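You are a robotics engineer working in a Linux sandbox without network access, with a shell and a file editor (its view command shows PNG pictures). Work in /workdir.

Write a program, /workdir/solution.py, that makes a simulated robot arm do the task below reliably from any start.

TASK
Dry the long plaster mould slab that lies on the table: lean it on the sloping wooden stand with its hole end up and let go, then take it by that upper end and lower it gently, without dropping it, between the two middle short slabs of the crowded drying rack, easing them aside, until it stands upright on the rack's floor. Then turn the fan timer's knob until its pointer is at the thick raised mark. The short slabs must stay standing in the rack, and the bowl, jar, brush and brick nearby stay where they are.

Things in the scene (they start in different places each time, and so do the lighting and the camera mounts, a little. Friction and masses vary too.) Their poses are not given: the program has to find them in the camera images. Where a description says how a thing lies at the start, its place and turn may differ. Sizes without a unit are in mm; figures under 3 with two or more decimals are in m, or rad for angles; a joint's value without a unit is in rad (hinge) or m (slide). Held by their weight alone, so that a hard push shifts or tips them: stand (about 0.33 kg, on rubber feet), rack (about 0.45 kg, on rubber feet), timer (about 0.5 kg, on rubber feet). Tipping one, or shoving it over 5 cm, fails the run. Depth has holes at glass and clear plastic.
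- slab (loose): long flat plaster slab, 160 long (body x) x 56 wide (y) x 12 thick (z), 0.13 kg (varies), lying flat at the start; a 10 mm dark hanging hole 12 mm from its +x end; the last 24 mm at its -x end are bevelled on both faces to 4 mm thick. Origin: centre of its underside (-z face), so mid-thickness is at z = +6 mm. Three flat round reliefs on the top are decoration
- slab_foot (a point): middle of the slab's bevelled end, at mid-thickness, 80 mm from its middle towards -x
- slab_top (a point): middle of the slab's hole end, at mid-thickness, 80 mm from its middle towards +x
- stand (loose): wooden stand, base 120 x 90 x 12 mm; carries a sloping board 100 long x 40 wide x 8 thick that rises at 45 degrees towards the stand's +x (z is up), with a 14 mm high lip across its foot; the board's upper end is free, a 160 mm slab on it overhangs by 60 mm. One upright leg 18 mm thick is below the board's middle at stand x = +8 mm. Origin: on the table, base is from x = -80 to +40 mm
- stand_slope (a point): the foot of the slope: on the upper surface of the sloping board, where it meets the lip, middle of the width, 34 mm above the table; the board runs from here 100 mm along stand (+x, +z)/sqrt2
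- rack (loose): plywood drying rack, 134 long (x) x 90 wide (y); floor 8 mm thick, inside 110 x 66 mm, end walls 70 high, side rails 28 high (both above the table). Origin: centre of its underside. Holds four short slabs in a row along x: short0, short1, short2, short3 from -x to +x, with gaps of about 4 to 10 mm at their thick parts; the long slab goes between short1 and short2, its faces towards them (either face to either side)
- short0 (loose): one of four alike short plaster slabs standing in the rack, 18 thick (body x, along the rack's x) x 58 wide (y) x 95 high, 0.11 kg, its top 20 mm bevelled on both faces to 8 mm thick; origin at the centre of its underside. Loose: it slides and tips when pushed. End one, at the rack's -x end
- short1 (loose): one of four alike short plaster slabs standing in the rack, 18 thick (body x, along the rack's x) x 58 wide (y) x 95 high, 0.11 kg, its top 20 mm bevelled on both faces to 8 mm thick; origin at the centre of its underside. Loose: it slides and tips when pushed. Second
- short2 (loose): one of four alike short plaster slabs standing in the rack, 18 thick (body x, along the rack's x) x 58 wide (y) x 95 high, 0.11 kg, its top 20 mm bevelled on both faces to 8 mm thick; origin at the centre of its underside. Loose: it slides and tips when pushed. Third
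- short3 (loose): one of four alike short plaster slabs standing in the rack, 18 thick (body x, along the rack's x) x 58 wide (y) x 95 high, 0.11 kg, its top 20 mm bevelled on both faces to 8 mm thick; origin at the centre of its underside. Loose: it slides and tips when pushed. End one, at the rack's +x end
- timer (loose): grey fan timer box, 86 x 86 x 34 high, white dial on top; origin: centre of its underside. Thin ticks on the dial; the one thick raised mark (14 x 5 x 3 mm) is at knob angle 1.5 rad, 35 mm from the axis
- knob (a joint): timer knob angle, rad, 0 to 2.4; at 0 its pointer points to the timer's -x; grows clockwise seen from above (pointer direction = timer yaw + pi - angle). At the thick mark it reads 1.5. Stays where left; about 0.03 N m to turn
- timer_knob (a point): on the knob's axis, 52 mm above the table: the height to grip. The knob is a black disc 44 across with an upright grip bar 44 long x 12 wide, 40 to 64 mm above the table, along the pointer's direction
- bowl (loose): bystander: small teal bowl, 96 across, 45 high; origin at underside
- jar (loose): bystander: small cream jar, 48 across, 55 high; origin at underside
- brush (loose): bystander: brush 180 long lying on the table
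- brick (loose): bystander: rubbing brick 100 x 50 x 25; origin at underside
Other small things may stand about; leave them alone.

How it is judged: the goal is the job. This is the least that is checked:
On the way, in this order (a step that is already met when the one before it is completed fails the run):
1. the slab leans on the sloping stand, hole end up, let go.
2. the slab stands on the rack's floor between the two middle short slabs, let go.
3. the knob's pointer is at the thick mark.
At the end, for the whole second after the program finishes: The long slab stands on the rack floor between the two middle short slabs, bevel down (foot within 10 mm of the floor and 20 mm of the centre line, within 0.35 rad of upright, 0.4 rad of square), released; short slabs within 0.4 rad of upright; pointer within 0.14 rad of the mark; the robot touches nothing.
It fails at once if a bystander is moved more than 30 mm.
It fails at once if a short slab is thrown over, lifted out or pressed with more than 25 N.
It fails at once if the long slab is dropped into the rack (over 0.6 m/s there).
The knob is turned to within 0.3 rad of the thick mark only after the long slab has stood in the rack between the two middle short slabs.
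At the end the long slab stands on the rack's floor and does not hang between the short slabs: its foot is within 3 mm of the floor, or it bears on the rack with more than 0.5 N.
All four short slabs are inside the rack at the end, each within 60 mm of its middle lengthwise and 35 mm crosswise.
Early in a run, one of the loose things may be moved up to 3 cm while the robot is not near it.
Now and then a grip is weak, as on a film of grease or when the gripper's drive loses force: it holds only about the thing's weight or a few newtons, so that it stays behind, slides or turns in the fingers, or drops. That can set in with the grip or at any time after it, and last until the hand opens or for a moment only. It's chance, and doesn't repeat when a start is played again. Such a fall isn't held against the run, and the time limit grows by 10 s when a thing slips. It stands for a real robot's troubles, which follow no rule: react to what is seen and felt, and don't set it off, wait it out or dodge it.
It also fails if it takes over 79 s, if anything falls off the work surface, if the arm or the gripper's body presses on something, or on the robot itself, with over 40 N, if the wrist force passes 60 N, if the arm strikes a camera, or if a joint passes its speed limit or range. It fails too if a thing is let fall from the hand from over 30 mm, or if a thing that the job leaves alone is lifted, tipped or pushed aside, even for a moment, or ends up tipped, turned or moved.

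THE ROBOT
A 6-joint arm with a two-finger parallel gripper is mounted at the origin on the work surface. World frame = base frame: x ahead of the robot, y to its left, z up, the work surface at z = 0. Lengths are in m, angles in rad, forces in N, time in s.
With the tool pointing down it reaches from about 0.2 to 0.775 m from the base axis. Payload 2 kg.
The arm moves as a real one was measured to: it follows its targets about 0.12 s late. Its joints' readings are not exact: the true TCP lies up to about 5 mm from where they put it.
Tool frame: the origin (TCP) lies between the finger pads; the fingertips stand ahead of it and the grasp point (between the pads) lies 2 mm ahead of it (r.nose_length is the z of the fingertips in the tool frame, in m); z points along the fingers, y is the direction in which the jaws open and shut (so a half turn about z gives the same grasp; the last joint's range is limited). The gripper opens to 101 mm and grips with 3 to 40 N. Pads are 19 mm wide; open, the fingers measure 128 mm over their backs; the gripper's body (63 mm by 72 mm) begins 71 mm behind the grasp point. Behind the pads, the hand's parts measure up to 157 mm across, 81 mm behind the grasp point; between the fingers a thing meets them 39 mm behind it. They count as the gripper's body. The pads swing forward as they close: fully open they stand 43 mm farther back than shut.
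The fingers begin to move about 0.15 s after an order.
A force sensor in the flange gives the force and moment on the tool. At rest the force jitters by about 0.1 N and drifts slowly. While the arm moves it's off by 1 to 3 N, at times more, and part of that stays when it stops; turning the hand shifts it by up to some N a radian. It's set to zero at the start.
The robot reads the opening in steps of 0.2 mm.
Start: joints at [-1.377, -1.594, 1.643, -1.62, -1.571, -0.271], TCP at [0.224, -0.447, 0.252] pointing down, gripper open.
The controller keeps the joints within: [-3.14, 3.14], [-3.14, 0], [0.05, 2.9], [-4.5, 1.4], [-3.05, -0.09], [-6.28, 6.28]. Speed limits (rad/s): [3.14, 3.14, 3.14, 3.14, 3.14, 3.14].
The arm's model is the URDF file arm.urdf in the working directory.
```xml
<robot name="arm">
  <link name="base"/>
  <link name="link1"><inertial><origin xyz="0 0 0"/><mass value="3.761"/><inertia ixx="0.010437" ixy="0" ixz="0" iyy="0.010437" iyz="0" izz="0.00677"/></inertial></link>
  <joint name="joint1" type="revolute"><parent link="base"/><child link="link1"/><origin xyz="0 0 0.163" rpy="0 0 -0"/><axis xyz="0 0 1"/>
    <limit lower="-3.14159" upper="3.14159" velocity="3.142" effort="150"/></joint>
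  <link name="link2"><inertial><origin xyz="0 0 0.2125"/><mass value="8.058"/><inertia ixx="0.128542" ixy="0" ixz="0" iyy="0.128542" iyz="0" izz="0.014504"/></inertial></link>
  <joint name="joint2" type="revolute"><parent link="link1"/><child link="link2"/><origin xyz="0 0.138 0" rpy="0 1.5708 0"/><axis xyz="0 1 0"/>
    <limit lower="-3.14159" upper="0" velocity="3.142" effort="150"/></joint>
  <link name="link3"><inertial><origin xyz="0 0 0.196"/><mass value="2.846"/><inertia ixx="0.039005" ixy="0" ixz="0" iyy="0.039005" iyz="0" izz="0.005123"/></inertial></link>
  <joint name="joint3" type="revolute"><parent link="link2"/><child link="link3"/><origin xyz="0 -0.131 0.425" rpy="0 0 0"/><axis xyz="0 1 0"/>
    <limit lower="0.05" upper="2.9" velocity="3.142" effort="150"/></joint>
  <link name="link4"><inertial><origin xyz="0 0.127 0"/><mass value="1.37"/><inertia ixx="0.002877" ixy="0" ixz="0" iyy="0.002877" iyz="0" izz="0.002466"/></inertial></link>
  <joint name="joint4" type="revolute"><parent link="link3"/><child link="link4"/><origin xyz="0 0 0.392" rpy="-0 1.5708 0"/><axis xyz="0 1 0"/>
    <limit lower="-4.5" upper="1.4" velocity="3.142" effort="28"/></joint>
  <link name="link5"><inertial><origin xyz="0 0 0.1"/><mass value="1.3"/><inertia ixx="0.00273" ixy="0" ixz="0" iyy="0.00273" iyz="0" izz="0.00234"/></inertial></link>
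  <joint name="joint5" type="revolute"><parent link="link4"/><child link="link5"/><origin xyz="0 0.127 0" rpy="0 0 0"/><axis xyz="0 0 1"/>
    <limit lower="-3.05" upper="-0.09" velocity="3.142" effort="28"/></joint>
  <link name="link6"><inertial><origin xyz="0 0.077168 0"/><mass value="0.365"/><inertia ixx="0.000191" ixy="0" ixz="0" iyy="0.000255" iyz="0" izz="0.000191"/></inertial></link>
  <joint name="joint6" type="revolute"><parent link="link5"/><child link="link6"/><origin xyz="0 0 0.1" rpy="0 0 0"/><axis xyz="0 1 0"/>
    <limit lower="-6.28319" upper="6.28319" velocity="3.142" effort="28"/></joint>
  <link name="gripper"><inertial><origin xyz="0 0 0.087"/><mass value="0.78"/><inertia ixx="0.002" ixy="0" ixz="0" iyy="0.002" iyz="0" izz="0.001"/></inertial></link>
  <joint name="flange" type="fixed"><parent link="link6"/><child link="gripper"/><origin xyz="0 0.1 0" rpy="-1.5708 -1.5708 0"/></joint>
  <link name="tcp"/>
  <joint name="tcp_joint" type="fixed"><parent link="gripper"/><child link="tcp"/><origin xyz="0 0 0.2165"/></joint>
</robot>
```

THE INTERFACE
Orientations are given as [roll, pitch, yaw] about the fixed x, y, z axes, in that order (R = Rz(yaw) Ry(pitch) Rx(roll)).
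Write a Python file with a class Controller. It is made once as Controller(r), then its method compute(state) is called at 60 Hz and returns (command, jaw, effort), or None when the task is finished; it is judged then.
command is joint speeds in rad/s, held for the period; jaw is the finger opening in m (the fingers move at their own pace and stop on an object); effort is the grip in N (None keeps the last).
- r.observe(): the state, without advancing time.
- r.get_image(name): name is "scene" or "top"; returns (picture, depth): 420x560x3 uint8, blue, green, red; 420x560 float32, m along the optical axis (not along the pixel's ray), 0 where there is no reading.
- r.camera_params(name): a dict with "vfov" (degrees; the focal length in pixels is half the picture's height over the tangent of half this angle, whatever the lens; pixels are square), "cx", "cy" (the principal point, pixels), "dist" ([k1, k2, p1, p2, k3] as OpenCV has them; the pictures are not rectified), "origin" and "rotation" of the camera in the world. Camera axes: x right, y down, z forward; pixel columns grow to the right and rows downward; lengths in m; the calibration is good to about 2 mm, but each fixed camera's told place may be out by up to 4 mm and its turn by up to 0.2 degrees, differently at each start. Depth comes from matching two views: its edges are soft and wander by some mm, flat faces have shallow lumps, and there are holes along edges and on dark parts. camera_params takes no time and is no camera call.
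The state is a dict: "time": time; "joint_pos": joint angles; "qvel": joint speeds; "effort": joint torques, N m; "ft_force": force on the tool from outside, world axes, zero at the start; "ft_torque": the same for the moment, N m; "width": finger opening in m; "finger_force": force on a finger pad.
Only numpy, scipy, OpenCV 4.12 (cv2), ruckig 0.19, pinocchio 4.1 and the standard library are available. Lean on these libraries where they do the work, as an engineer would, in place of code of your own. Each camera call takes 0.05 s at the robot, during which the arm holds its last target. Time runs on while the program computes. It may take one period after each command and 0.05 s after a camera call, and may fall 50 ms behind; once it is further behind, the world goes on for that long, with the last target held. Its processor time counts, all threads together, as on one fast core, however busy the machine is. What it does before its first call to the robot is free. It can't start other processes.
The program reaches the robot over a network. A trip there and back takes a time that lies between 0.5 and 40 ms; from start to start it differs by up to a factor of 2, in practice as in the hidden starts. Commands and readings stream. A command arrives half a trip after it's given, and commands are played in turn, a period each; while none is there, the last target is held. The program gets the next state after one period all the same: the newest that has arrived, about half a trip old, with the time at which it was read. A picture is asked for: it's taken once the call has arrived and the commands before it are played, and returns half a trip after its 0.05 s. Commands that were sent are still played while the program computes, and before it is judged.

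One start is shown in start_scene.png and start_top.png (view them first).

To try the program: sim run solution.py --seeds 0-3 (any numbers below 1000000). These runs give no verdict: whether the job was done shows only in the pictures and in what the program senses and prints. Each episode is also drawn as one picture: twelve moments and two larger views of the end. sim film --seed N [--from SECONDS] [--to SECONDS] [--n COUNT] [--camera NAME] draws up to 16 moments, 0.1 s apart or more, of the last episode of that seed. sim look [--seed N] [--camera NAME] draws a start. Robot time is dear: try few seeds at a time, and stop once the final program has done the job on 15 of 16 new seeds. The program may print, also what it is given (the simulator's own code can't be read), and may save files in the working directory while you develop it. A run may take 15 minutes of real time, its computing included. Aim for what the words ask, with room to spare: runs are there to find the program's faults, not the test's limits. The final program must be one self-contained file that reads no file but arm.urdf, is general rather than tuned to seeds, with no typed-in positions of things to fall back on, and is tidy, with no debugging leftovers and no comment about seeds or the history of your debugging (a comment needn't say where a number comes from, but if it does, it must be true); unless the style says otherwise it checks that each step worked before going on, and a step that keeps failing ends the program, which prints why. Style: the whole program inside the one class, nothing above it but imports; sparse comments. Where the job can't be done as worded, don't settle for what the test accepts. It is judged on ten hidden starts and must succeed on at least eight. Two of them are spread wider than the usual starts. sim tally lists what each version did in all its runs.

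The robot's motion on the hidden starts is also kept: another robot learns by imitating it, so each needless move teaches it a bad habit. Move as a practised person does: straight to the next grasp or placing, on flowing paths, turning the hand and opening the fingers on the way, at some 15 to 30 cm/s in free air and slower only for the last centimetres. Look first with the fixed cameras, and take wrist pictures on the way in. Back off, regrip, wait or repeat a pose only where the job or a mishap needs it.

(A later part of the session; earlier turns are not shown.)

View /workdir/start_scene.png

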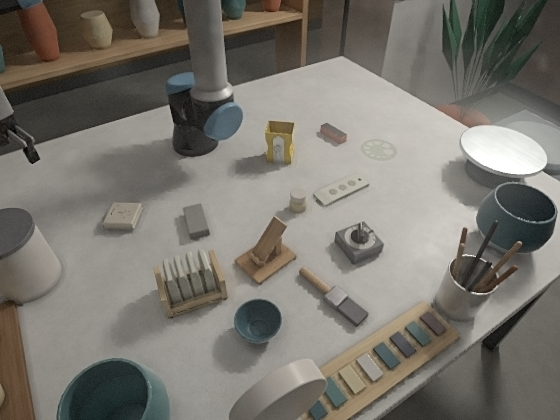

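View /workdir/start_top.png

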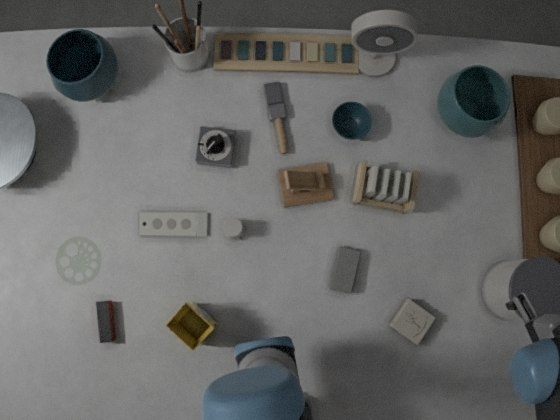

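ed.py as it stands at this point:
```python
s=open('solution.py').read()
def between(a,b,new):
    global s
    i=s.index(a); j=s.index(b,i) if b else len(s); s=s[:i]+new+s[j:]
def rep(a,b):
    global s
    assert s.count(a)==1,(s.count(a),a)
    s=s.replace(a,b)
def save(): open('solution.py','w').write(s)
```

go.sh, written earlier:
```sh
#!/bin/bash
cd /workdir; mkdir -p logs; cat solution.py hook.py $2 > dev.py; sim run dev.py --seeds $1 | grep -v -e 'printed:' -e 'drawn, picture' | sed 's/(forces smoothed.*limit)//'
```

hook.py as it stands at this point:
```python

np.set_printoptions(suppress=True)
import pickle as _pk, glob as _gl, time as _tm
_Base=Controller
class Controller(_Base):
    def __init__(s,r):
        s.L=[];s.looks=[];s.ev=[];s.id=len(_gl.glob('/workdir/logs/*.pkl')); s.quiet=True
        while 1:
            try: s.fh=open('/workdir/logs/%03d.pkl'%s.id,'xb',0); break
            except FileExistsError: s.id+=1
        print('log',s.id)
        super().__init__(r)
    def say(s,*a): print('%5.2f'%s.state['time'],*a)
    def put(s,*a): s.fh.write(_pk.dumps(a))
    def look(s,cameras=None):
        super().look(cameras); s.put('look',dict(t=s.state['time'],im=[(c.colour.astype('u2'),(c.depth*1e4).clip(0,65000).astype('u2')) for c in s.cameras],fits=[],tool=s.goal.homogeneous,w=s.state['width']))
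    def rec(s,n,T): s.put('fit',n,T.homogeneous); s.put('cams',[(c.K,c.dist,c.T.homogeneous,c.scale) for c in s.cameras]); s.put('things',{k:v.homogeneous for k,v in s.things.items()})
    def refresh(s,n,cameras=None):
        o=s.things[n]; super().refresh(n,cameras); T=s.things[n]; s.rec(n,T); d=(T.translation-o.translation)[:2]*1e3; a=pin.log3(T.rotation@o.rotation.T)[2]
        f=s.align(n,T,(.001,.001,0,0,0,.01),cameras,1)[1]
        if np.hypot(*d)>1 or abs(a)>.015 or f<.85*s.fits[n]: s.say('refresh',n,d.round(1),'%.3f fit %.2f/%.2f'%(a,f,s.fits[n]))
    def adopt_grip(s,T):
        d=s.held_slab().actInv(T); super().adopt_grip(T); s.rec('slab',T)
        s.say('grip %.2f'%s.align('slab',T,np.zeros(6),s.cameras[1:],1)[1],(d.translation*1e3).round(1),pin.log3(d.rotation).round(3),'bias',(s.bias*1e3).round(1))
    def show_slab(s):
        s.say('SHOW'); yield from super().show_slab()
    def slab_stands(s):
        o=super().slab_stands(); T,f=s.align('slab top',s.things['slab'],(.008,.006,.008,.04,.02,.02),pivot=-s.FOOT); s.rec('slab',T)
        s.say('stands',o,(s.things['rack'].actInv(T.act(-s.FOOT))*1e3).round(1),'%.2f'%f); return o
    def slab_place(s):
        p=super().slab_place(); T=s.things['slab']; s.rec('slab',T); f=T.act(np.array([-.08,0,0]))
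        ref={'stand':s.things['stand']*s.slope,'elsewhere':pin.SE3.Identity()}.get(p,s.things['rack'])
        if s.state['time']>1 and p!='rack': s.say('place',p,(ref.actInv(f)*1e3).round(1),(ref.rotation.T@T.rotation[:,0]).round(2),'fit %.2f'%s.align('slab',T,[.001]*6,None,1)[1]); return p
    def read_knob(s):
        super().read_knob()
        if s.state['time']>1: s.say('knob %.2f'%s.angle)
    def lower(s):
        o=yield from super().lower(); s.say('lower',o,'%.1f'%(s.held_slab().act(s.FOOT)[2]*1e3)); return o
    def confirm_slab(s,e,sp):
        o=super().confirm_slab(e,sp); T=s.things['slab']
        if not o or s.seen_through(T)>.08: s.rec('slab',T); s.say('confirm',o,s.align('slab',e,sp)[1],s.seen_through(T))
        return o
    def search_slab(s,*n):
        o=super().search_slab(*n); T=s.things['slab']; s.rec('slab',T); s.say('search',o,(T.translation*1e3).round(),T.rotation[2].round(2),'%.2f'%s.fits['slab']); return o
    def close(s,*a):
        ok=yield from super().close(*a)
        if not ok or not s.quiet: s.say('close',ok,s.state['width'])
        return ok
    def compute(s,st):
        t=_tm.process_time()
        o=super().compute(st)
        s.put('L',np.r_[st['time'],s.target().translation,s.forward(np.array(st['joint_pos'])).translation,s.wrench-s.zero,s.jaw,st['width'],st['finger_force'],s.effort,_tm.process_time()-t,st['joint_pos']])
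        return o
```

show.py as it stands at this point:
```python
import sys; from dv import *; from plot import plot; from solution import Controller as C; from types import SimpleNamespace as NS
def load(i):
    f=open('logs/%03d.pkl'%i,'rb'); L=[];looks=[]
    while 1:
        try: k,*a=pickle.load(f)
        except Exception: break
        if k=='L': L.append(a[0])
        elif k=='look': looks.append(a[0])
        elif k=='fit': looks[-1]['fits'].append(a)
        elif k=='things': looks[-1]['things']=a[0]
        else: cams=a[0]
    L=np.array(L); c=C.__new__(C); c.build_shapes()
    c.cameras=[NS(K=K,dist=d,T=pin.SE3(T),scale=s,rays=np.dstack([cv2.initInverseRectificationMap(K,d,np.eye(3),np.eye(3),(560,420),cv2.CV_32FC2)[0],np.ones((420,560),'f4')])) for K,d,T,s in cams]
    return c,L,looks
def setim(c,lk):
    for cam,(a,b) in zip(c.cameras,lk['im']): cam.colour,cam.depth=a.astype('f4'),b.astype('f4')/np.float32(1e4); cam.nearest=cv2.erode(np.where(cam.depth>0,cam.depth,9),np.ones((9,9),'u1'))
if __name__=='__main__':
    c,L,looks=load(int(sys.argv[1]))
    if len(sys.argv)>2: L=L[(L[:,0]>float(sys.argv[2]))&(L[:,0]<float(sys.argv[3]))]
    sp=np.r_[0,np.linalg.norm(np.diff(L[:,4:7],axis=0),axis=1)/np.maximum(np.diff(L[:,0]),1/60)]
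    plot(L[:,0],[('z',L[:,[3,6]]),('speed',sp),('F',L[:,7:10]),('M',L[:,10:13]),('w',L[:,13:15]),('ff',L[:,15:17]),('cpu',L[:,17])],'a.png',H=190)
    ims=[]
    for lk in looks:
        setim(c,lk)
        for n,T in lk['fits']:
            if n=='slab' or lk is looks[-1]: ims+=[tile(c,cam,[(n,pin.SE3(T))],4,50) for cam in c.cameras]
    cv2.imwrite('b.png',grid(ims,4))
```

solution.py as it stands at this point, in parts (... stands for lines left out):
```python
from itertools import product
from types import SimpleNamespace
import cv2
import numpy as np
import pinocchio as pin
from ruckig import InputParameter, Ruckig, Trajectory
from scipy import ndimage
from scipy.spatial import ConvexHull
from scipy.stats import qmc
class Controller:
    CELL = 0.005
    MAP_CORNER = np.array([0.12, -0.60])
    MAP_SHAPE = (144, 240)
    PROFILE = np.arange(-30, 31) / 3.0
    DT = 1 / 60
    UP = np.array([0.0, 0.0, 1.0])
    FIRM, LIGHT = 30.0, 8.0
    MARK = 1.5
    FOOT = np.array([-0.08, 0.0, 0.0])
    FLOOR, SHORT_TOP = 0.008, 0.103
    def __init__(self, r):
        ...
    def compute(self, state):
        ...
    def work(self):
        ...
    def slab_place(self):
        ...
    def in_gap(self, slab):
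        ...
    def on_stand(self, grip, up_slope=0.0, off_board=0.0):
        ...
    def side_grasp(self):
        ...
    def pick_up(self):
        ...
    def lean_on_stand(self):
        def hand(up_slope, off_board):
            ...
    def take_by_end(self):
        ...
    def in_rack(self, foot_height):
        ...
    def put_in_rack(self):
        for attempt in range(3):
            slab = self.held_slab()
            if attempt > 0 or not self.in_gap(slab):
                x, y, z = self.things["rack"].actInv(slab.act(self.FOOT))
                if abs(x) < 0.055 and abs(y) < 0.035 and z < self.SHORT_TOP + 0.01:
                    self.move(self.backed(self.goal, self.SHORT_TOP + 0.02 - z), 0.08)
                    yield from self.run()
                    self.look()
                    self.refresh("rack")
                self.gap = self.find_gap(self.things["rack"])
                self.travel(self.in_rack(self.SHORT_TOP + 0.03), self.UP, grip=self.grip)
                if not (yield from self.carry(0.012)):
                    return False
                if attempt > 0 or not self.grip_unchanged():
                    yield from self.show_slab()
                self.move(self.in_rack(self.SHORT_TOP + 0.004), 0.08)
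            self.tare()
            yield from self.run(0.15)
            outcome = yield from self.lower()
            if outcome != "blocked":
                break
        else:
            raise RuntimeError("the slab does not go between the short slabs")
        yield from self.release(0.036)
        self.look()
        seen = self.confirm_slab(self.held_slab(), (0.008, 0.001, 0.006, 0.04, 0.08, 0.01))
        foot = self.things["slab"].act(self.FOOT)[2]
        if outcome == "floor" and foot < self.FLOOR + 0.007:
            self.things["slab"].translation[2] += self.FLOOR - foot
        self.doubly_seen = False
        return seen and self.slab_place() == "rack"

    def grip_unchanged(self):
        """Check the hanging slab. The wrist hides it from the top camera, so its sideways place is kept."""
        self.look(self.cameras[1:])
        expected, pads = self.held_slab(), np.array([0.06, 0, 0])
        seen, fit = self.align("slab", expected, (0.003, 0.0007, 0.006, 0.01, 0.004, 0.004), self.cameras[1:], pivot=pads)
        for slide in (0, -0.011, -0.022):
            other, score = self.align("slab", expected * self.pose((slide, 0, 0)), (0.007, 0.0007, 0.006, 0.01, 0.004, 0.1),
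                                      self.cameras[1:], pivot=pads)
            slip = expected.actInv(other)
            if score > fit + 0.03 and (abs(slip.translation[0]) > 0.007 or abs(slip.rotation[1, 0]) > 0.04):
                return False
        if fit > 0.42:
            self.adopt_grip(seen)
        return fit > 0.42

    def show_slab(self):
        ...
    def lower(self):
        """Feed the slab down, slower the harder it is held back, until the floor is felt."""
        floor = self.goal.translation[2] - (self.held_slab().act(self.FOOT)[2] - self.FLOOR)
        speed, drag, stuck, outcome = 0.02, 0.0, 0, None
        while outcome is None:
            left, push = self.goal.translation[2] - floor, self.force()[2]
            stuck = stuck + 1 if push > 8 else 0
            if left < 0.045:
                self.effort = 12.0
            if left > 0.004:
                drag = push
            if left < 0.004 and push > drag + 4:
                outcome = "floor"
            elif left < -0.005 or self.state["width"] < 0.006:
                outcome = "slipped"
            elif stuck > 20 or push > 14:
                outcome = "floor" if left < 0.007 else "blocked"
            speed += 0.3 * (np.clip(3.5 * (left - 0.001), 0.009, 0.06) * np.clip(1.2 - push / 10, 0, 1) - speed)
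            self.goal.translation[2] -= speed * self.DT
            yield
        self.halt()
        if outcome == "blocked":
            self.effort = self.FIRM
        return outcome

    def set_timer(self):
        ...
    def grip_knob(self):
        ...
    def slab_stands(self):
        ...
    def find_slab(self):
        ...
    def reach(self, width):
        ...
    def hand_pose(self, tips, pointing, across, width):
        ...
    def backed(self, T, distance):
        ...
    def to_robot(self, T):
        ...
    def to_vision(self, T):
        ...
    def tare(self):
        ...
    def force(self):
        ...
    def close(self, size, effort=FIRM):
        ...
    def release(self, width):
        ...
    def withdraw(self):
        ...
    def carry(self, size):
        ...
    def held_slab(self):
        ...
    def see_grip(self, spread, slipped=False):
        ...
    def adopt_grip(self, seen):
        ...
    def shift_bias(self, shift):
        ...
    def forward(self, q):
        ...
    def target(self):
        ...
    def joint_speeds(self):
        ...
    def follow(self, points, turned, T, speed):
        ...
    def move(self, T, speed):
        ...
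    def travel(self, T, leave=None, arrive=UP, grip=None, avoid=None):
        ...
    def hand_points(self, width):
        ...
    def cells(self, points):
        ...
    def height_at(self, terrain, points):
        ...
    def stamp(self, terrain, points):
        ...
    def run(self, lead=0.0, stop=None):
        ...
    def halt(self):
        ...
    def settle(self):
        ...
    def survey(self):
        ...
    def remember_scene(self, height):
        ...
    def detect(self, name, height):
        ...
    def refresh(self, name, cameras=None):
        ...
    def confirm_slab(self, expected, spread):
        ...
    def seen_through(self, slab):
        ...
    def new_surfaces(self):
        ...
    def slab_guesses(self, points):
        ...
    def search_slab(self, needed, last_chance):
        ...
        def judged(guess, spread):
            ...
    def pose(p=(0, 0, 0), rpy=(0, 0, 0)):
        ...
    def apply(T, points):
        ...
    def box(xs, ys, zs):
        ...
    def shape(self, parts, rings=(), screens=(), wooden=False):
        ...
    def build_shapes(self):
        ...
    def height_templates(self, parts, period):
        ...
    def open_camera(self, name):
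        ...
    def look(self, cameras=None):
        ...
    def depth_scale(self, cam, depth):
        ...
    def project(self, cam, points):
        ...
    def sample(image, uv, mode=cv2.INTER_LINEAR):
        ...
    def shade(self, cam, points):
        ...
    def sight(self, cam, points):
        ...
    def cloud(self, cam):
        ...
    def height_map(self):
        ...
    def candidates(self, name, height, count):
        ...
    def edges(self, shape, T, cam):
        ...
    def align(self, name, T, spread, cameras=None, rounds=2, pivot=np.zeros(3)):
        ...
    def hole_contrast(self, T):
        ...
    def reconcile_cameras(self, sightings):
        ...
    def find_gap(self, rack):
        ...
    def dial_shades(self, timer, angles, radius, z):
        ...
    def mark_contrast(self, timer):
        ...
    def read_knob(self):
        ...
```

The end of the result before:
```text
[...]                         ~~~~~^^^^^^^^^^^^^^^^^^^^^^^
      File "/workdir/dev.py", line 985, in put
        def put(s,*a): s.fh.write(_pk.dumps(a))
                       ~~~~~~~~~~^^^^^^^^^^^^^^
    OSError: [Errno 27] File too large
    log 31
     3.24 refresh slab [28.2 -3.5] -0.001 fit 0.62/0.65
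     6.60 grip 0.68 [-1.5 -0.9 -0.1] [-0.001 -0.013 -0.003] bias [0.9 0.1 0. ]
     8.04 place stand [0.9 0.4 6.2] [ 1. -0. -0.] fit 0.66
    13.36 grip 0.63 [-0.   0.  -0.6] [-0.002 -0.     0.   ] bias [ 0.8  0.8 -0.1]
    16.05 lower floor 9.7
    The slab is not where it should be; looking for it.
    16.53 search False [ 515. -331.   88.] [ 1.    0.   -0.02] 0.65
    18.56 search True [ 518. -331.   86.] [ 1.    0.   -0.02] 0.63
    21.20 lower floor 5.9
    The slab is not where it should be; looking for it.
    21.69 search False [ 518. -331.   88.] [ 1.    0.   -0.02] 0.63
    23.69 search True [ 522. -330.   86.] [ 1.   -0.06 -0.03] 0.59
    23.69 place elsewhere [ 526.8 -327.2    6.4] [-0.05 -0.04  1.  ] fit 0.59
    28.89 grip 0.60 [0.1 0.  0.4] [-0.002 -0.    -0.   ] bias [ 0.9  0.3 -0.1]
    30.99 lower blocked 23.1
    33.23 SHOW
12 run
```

```bash
cd /workdir; rm -f logs/02*.pkl logs/03*.pkl; python - <<'E'
from ed import *
rep("self.effort = 12.0","self.effort = self.LIGHT")
rep("if left > 0.004:","if left > 0.008:"); rep("if left < 0.004 and push > drag + 4:","if left < 0.008 and push > drag + 4:")
rep('''"floor" if left < 0.007 else "blocked"''','"blocked"')
rep("np.clip(3.5 * (left - 0.001), 0.009, 0.06)","np.clip(4 * (left - 0.003), 0.01, 0.065)")
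rep("(0.003, 0.0007, 0.006, 0.01, 0.004, 0.004)","(0.006, 0.0007, 0.006, 0.01, 0.004, 0.004)")
rep("foot < self.FLOOR + 0.007","foot < self.FLOOR + 0.009")
save()
h=open('hook.py').read()
h=h.replace("None,1)[1]); return p","None,1)[1])\n        return p")
a=h.index("    def look");b=h.index("    def rec")
h=h[:a]+'''    def look(s,cameras=None):
        super().look(cameras); s.n=getattr(s,'n',0)+1; fn='/workdir/logs/im_%03d_%d.dat'%(s.id,s.n)
        _pk.dump([(cv2.convertScaleAbs(c.colour,beta=-25),(np.minimum(c.depth,6)*1e4).astype('u2')) for c in s.cameras],open(fn,'wb'))
        s.put('look',dict(t=s.state['time'],im=fn,fits=[],tool=s.goal.homogeneous,w=s.state['width']))
'''+h[b:]
open('hook.py','w').write(h)
h=open('show.py').read()
h=h.replace("in zip(c.cameras,lk['im']): cam.colour,cam.depth=a.astype('f4'),","in zip(c.cameras,pickle.load(open(lk['im'],'rb')) if isinstance(lk['im'],str) else lk['im']): cam.colour,cam.depth=a.astype('f4')+25*isinstance(lk['im'],str),")
open('show.py','w').write(h)
E
./go.sh 13,28,30,31
```

```text
seed 13: ran (23.34 s, 0.26 s of it while the program computed)
  peaks : {'wrist_N': 9.23, 'joint_speed': 0.44}
    log 20
     4.47 refresh stand [ 14.2 -20.1] 0.002 fit 0.55/0.53
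     6.75 refresh stand [-1.2  0.1] 0.001 fit 0.51/0.53
     6.75 grip 0.71 [-1.5  2.8 -0.3] [-0.001 -0.005 -0.002] bias [-2.7  0.7  0. ]
     8.06 place stand [ 1.2 -0.   5.7] [1. 0. 0.] fit 0.68
    13.09 grip 0.62 [-2.4 -0.  -1.9] [-0.001 -0.001  0.   ] bias [-3.   2.8 -0.2]
    15.85 lower floor 8.2
    19.47 stands True [ -0.6  -1.5 168.2] 0.63
    21.89 knob 1.48
    Done: the slab stands in the rack and the pointer is at the mark.
seed 28: ran (23.53 s, 0.22 s of it while the program computed)
  peaks : {'wrist_N': 10.23, 'joint_speed': 0.52}
    log 21
     3.30 refresh slab [-16.8  -4.9] 0.009 fit 0.49/0.63
     6.59 refresh stand [ 0.  -0.5] -0.003 fit 0.41/0.50
     6.59 grip 0.72 [-1.6  0.7 -3.6] [-0.001 -0.012 -0.004] bias [-0.6 -0.2  0. ]
     7.97 place stand [ 0.1 -0.   5.9] [ 1.  0. -0.] fit 0.69
    13.00 grip 0.50 [-0.4 -0.  -2.8] [-0.002 -0.001  0.   ] bias [-1.9  4.4 -2.1]
    15.64 lower floor 9.8
    19.34 stands True [ -0.2  -0.7 167.8] 0.64
    22.07 refresh timer [-1.  -0.9] -0.007 fit 0.65/0.69
    22.07 knob 1.54
    Done: the slab stands in the rack and the pointer is at the mark.
seed 30: ran (24.06 s, 0.21 s of it while the program computed)
  peaks : {'wrist_N': 10.03, 'joint_speed': 0.45}
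    log 22
     4.42 refresh stand [-20.   20.2] 0.007 fit 0.53/0.52
     6.39 grip 0.73 [-2.4  3.3 -0.5] [-0.004 -0.004 -0.005] bias [-3.3  0.4  0. ]
     7.74 place stand [-0.   0.8  6.1] [ 1. -0.  0.] fit 0.70
    13.21 grip 0.67 [-1.9 -0.  -2.2] [-0.    -0.001  0.   ] bias [-3.4  2.9 -0.3]
    16.11 lower floor 7.2
    20.00 stands True [  0.2  -1.3 168.1] 0.63
    22.57 knob 1.48
    Done: the slab stands in the rack and the pointer is at the mark.
seed 31: ran (24.21 s, 0.27 s of it while the program computed)
  peaks : {'wrist_N': 8.65, 'joint_speed': 0.45}
    log 23
     4.52 refresh stand [10.  16.1] -0.002 fit 0.47/0.51
     6.90 grip 0.73 [-1.6  0.5 -0.4] [-0.004 -0.002 -0.008] bias [-0.4  0.1  0. ]
     8.25 place stand [0.6 0.8 5.7] [ 1.   -0.01  0.  ] fit 0.73
    13.47 grip 0.61 [-2.6 -0.  -1.3] [-0.    -0.001  0.   ] bias [-0.7  1.6 -0.3]
    16.32 lower floor 7.6
    20.09 stands True [  0.4  -1.9 167.5] 0.68
    22.73 knob 1.46
    Done: the slab stands in the rack and the pointer is at the mark.
4 run
```

```bash
cd /workdir; cat > mkinj.py <<'E'
import sys,glob
n=len(glob.glob('logs/*.pkl')); plan={n+i:eval(a) for i,a in enumerate(sys.argv[1:])}
open('inj.py','w').write('''
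_B3=Controller
class Controller(_B3):
    PLAN=%r
    t0=None
    def lean_on_stand(s):
        if s.t0 is None and s.PLAN[s.id][0]==1: s.t0=s.state['time']
        return (yield from super().lean_on_stand())
    def put_in_rack(s):
        if s.t0 is None and s.PLAN[s.id][0]==2: s.t0=s.state['time']
        return (yield from super().put_in_rack())
    def compute(s,st):
        if st['time']<.1 and not hasattr(s,'said'): s.said=print('inject',s.PLAN[s.id])
        o=super().compute(st); k,t,d=s.PLAN[s.id]
        if o and s.t0 and t<st['time']-s.t0<t+d: return o[0],(.060 if k==1 else .0135),o[2]
        return o
'''%plan)
E
python mkinj.py 1,0.7,.3 1,1.1,.3 1,1.4,.3 2,0.3,.3 2,0.9,.3 2,1.4,.3 2,1.8,.3 2,2.7,.3; ./go.sh 40-47 inj.py
```

```text
seed 40: ran (29.62 s, 0.61 s of it while the program computed)
  peaks : {'wrist_N': 7.03, 'joint_speed': 0.45}
    log 26
    inject (1, 1.4, 0.3)
     4.67 refresh stand [-21.5   9.8] -0.009 fit 0.51/0.50
    The slab is not where it should be; looking for it.
     7.49 refresh stand [-0.3 -1.7] 0.003 fit 0.55/0.50
     7.49 search True [539. 105.   6.] [-0.  0. -1.] 0.64
     7.49 place elsewhere [581.4  36.9   6. ] [-0.53  0.85 -0.  ] fit 0.64
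    12.23 grip 0.71 [-3.6 -1.5  0.2] [-0.001  0.003  0.004] bias [-1.5  0.1  0. ]
    13.50 place stand [0.2 1.  6.1] [ 1.   -0.01  0.  ] fit 0.70
    18.67 grip 0.58 [-1.1  0.   2.4] [-0. -0.  0.] bias [-0.9  2.6 -0.1]
    21.95 lower slipped 4.1
    25.56 stands True [ -0.4  -0.7 167.9] 0.58
    28.18 refresh timer [-1.9 -2.1] -0.001 fit 0.65/0.67
    28.18 knob 1.50
    Done: the slab stands in the rack and the pointer is at the mark.
seed 41: ran (25.8 s, 0.4 s of it while the program computed)
  peaks : {'wrist_N': 9.84, 'joint_speed': 0.44}
    log 27
    inject (2, 0.3, 0.3)
     6.95 grip 0.70 [-3.7  2.4 -2.6] [-0.    -0.009 -0.005] bias [-2.3 -0.1  0. ]
     8.31 place stand [-0.1  0.4  5.9] [ 1. -0. -0.] fit 0.68
    13.36 SHOW
    14.38 grip 0.56 [-7.2 -1.5 -2.3] [-0.006 -0.006  0.005] bias [-2.8  3.5 -1.4]
    18.12 lower floor 7.7
    21.89 stands True [  0.4   0.3 167.9] 0.69
    24.32 knob 1.48
    Done: the slab stands in the rack and the pointer is at the mark.
seed 42: ran (28.72 s, 0.62 s of it while the program computed)
  peaks : {'wrist_N': 9.66, 'joint_speed': 0.45}
    log 24
    inject (1, 0.7, 0.3)
    The slab is not where it should be; looking for it.
     6.76 search True [507. 157.   6.] [-0.  0. -1.] 0.76
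     6.76 place elsewhere [495.3  78.2   6. ] [ 0.15  0.99 -0.  ] fit 0.76
    11.62 grip 0.71 [-2.2 -0.2  0.4] [-0.001  0.008  0.005] bias [-0.1 -0.  -0. ]
    13.08 place stand [0.2 0.1 5.7] [ 1.  0. -0.] fit 0.70
    18.23 grip 0.67 [-2.   0.   0.9] [-0.001  0.001 -0.   ] bias [-0.3  1.1 -0.3]
    20.85 lower floor 10.1
    24.60 stands True [  0.3  -0.9 168.4] 0.69
    27.23 knob 1.50
    Done: the slab stands in the rack and the pointer is at the mark.
seed 43: ran (29.06 s, 0.56 s of it while the program computed)
  peaks : {'wrist_N': 9.94, 'joint_speed': 0.47}
    log 25
    inject (1, 1.1, 0.3)
     3.23 refresh slab [ -1.  -19.6] 0.001 fit 0.64/0.71
    The slab is not where it should be; looking for it.
     7.02 refresh stand [-0.3 -1.3] -0.000 fit 0.56/0.53
     7.02 search True [476.  79.   6.] [0. 0. 1.] 0.75
     7.02 place elsewhere [461.9  -0.3   6. ] [0.17 0.99 0.  ] fit 0.75
    11.67 grip 0.67 [-2.1  2.1 -1.5] [-0.001 -0.004 -0.006] bias [-2.  0.  0.]
    12.98 place stand [0.6 0.4 5.9] [ 1. -0.  0.] fit 0.71
    18.11 grip 0.56 [-3.4 -0.  -1.6] [-0.001 -0.001  0.   ] bias [-2.4  2.7 -1.1]
    21.01 lower floor 7.0
    24.77 stands True [ -0.9  -1.5 168.1] 0.66
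    27.57 knob 1.48
    Done: the slab stands in the rack and the pointer is at the mark.
seed 44: ran (36.69 s, 0.57 s of it while the program computed)
  peaks : {'wrist_N': 10.51, 'joint_speed': 0.62}
    log 28
    inject (2, 0.9, 0.3)
     3.21 refresh slab [-21.1 -10.6] -0.003 fit 0.72/0.76
     6.47 grip 0.70 [-0.6 -1.7 -0.4] [-0.002 -0.008 -0.005] bias [ 1.7 -0.3  0. ]
     7.86 place stand [ 0.1 -0.1  6. ] [ 1. -0.  0.] fit 0.71
    The slab is not where it should be; looking for it.
    13.31 search True [ 440. -231.    6.] [ 0.  0. -1.] 0.74
    13.31 place elsewhere [ 442.4 -151.2    6. ] [-0.04 -1.    0.  ] fit 0.74
    19.42 refresh stand [-0.  -0.3] -0.008 fit 0.46/0.56
    19.42 grip 0.72 [1.8 0.6 3.2] [-0.002 -0.057  0.005] bias [ 2.2 -0.1 -0.3]
    20.78 place stand [0.6 0.4 5.7] [ 1. -0.  0.] fit 0.70
    26.08 grip 0.66 [-0.6 -0.  -1. ] [-0.  0.  0.] bias [ 2.5  0.9 -2.4]
    28.99 lower floor 7.3
    32.79 stands True [  0.5  -0.3 167.4] 0.64
    35.23 refresh timer [-1.3 -0.5] -0.003 fit 0.66/0.70
    35.23 knob 1.48
    Done: the slab stands in the rack and the pointer is at the mark.
seed 45: ran (38.4 s, 1.01 s of it while the program computed)
  peaks : {'wrist_N': 10.66, 'joint_speed': 0.44}
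    log 29
    inject (2, 1.4, 0.3)
     4.56 refresh stand [ -5.5 -27.9] 0.003 fit 0.53/0.56
     7.05 refresh stand [-0.  -0.3] -0.002 fit 0.46/0.56
     7.05 grip 0.72 [-1.7  1.3 -0.2] [-0.001 -0.005 -0.006] bias [-1.3 -0.1  0. ]
     8.46 place stand [0.8 1.  5.7] [ 1.   -0.01 -0.  ] fit 0.69
    The slab is not where it should be; looking for it.
    13.91 search False [512. -57.  95.] [0.71 0.   0.71] 0.66
    15.72 search True [ 370. -276.    6.] [ 0.  0. -1.] 0.73
    15.72 place elsewhere [ 437.  -232.6    6. ] [-0.84 -0.54  0.  ] fit 0.74
    21.67 refresh stand [ 0.2 -0. ] -0.002 fit 0.47/0.56
    21.67 grip 0.72 [-0.3 -0.1  0.4] [0.001 0.    0.007] bias [-1.4  0.1 -0.2]
    23.04 place stand [0.5 0.8 6. ] [ 1.   -0.01 -0.  ] fit 0.72
    28.02 grip 0.64 [-1.  -0.   0.4] [-0.001  0.001  0.   ] bias [-1.5  0.8 -0.5]
    30.88 lower floor 7.7
    34.43 stands True [  0.9  -1.  168.9] 0.69
    Stopped: the knob's pointer is not to be seen
seed 46: ran (29.22 s, 1.35 s of it while the program computed)
  peaks : {'wrist_N': 6.44, 'joint_speed': 0.44}
    log 30
    inject (2, 1.8, 0.3)
     4.37 refresh stand [-3.7 15.2] -0.002 fit 0.55/0.53
    The slab is not where it should be; looking for it.
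     5.98 search True [487. 181.   6.] [0. 0. 1.] 0.65
     5.98 place elsewhere [489.5 100.6   6. ] [-0.03  1.    0.  ] fit 0.65
    10.12 grip 0.67 [-1.2 -0.4 -1. ] [-0.001 -0.009 -0.007] bias [0.4 0.1 0. ]
    11.56 place stand [-0.1  0.4  5.5] [ 1. -0. -0.] fit 0.67
    16.69 SHOW
    19.13 lower slipped 116.5
    19.55 confirm False 0.31547812259021163 0.0
    The slab is not where it should be; looking for it.
    19.73 search False [ 474. -232.  195.] [ 1.   0.  -0.1] 0.65
    21.42 search True [ 474. -226.   87.] [ 1.    0.06 -0.01] 0.61
    27.74 knob 1.52
    Done: the slab stands in the rack and the pointer is at the mark.
seed 47: ran (21.01 s, 1.34 s of it while the program computed)
  peaks : {'wrist_N': 5.85, 'joint_speed': 0.43}
    log 31
    inject (2, 2.7, 0.3)
     3.60 refresh slab [-0.2  0.5] 0.005 fit 0.53/0.66
     4.77 refresh stand [-13.8  14. ] 0.001 fit 0.48/0.54
     7.22 grip 0.70 [-1.9  0.3 -1.7] [-0.002 -0.016 -0.006] bias [-0.2 -0.   0. ]
     8.61 place stand [-0.4  0.2  5.7] [ 1.  0. -0.] fit 0.72
    13.72 grip 0.59 [-1.8 -0.  -1.5] [-0.002 -0.     0.   ] bias [-0.7  2.6 -1.2]
    14.88 lower slipped 74.3
    15.30 confirm False 0.3092019911899323 0.0
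    The slab is not where it should be; looking for it.
    15.47 search False [ 468. -265.  154.] [ 1.   -0.   -0.01] 0.66
    17.49 search False [ 468. -265.  154.] [ 1.   -0.   -0.01] 0.66
    19.21 search False [ 468. -265.  154.] [ 1.   -0.   -0.01] 0.66
    Stopped: the slab was lost and is not to be seen
8 run
```

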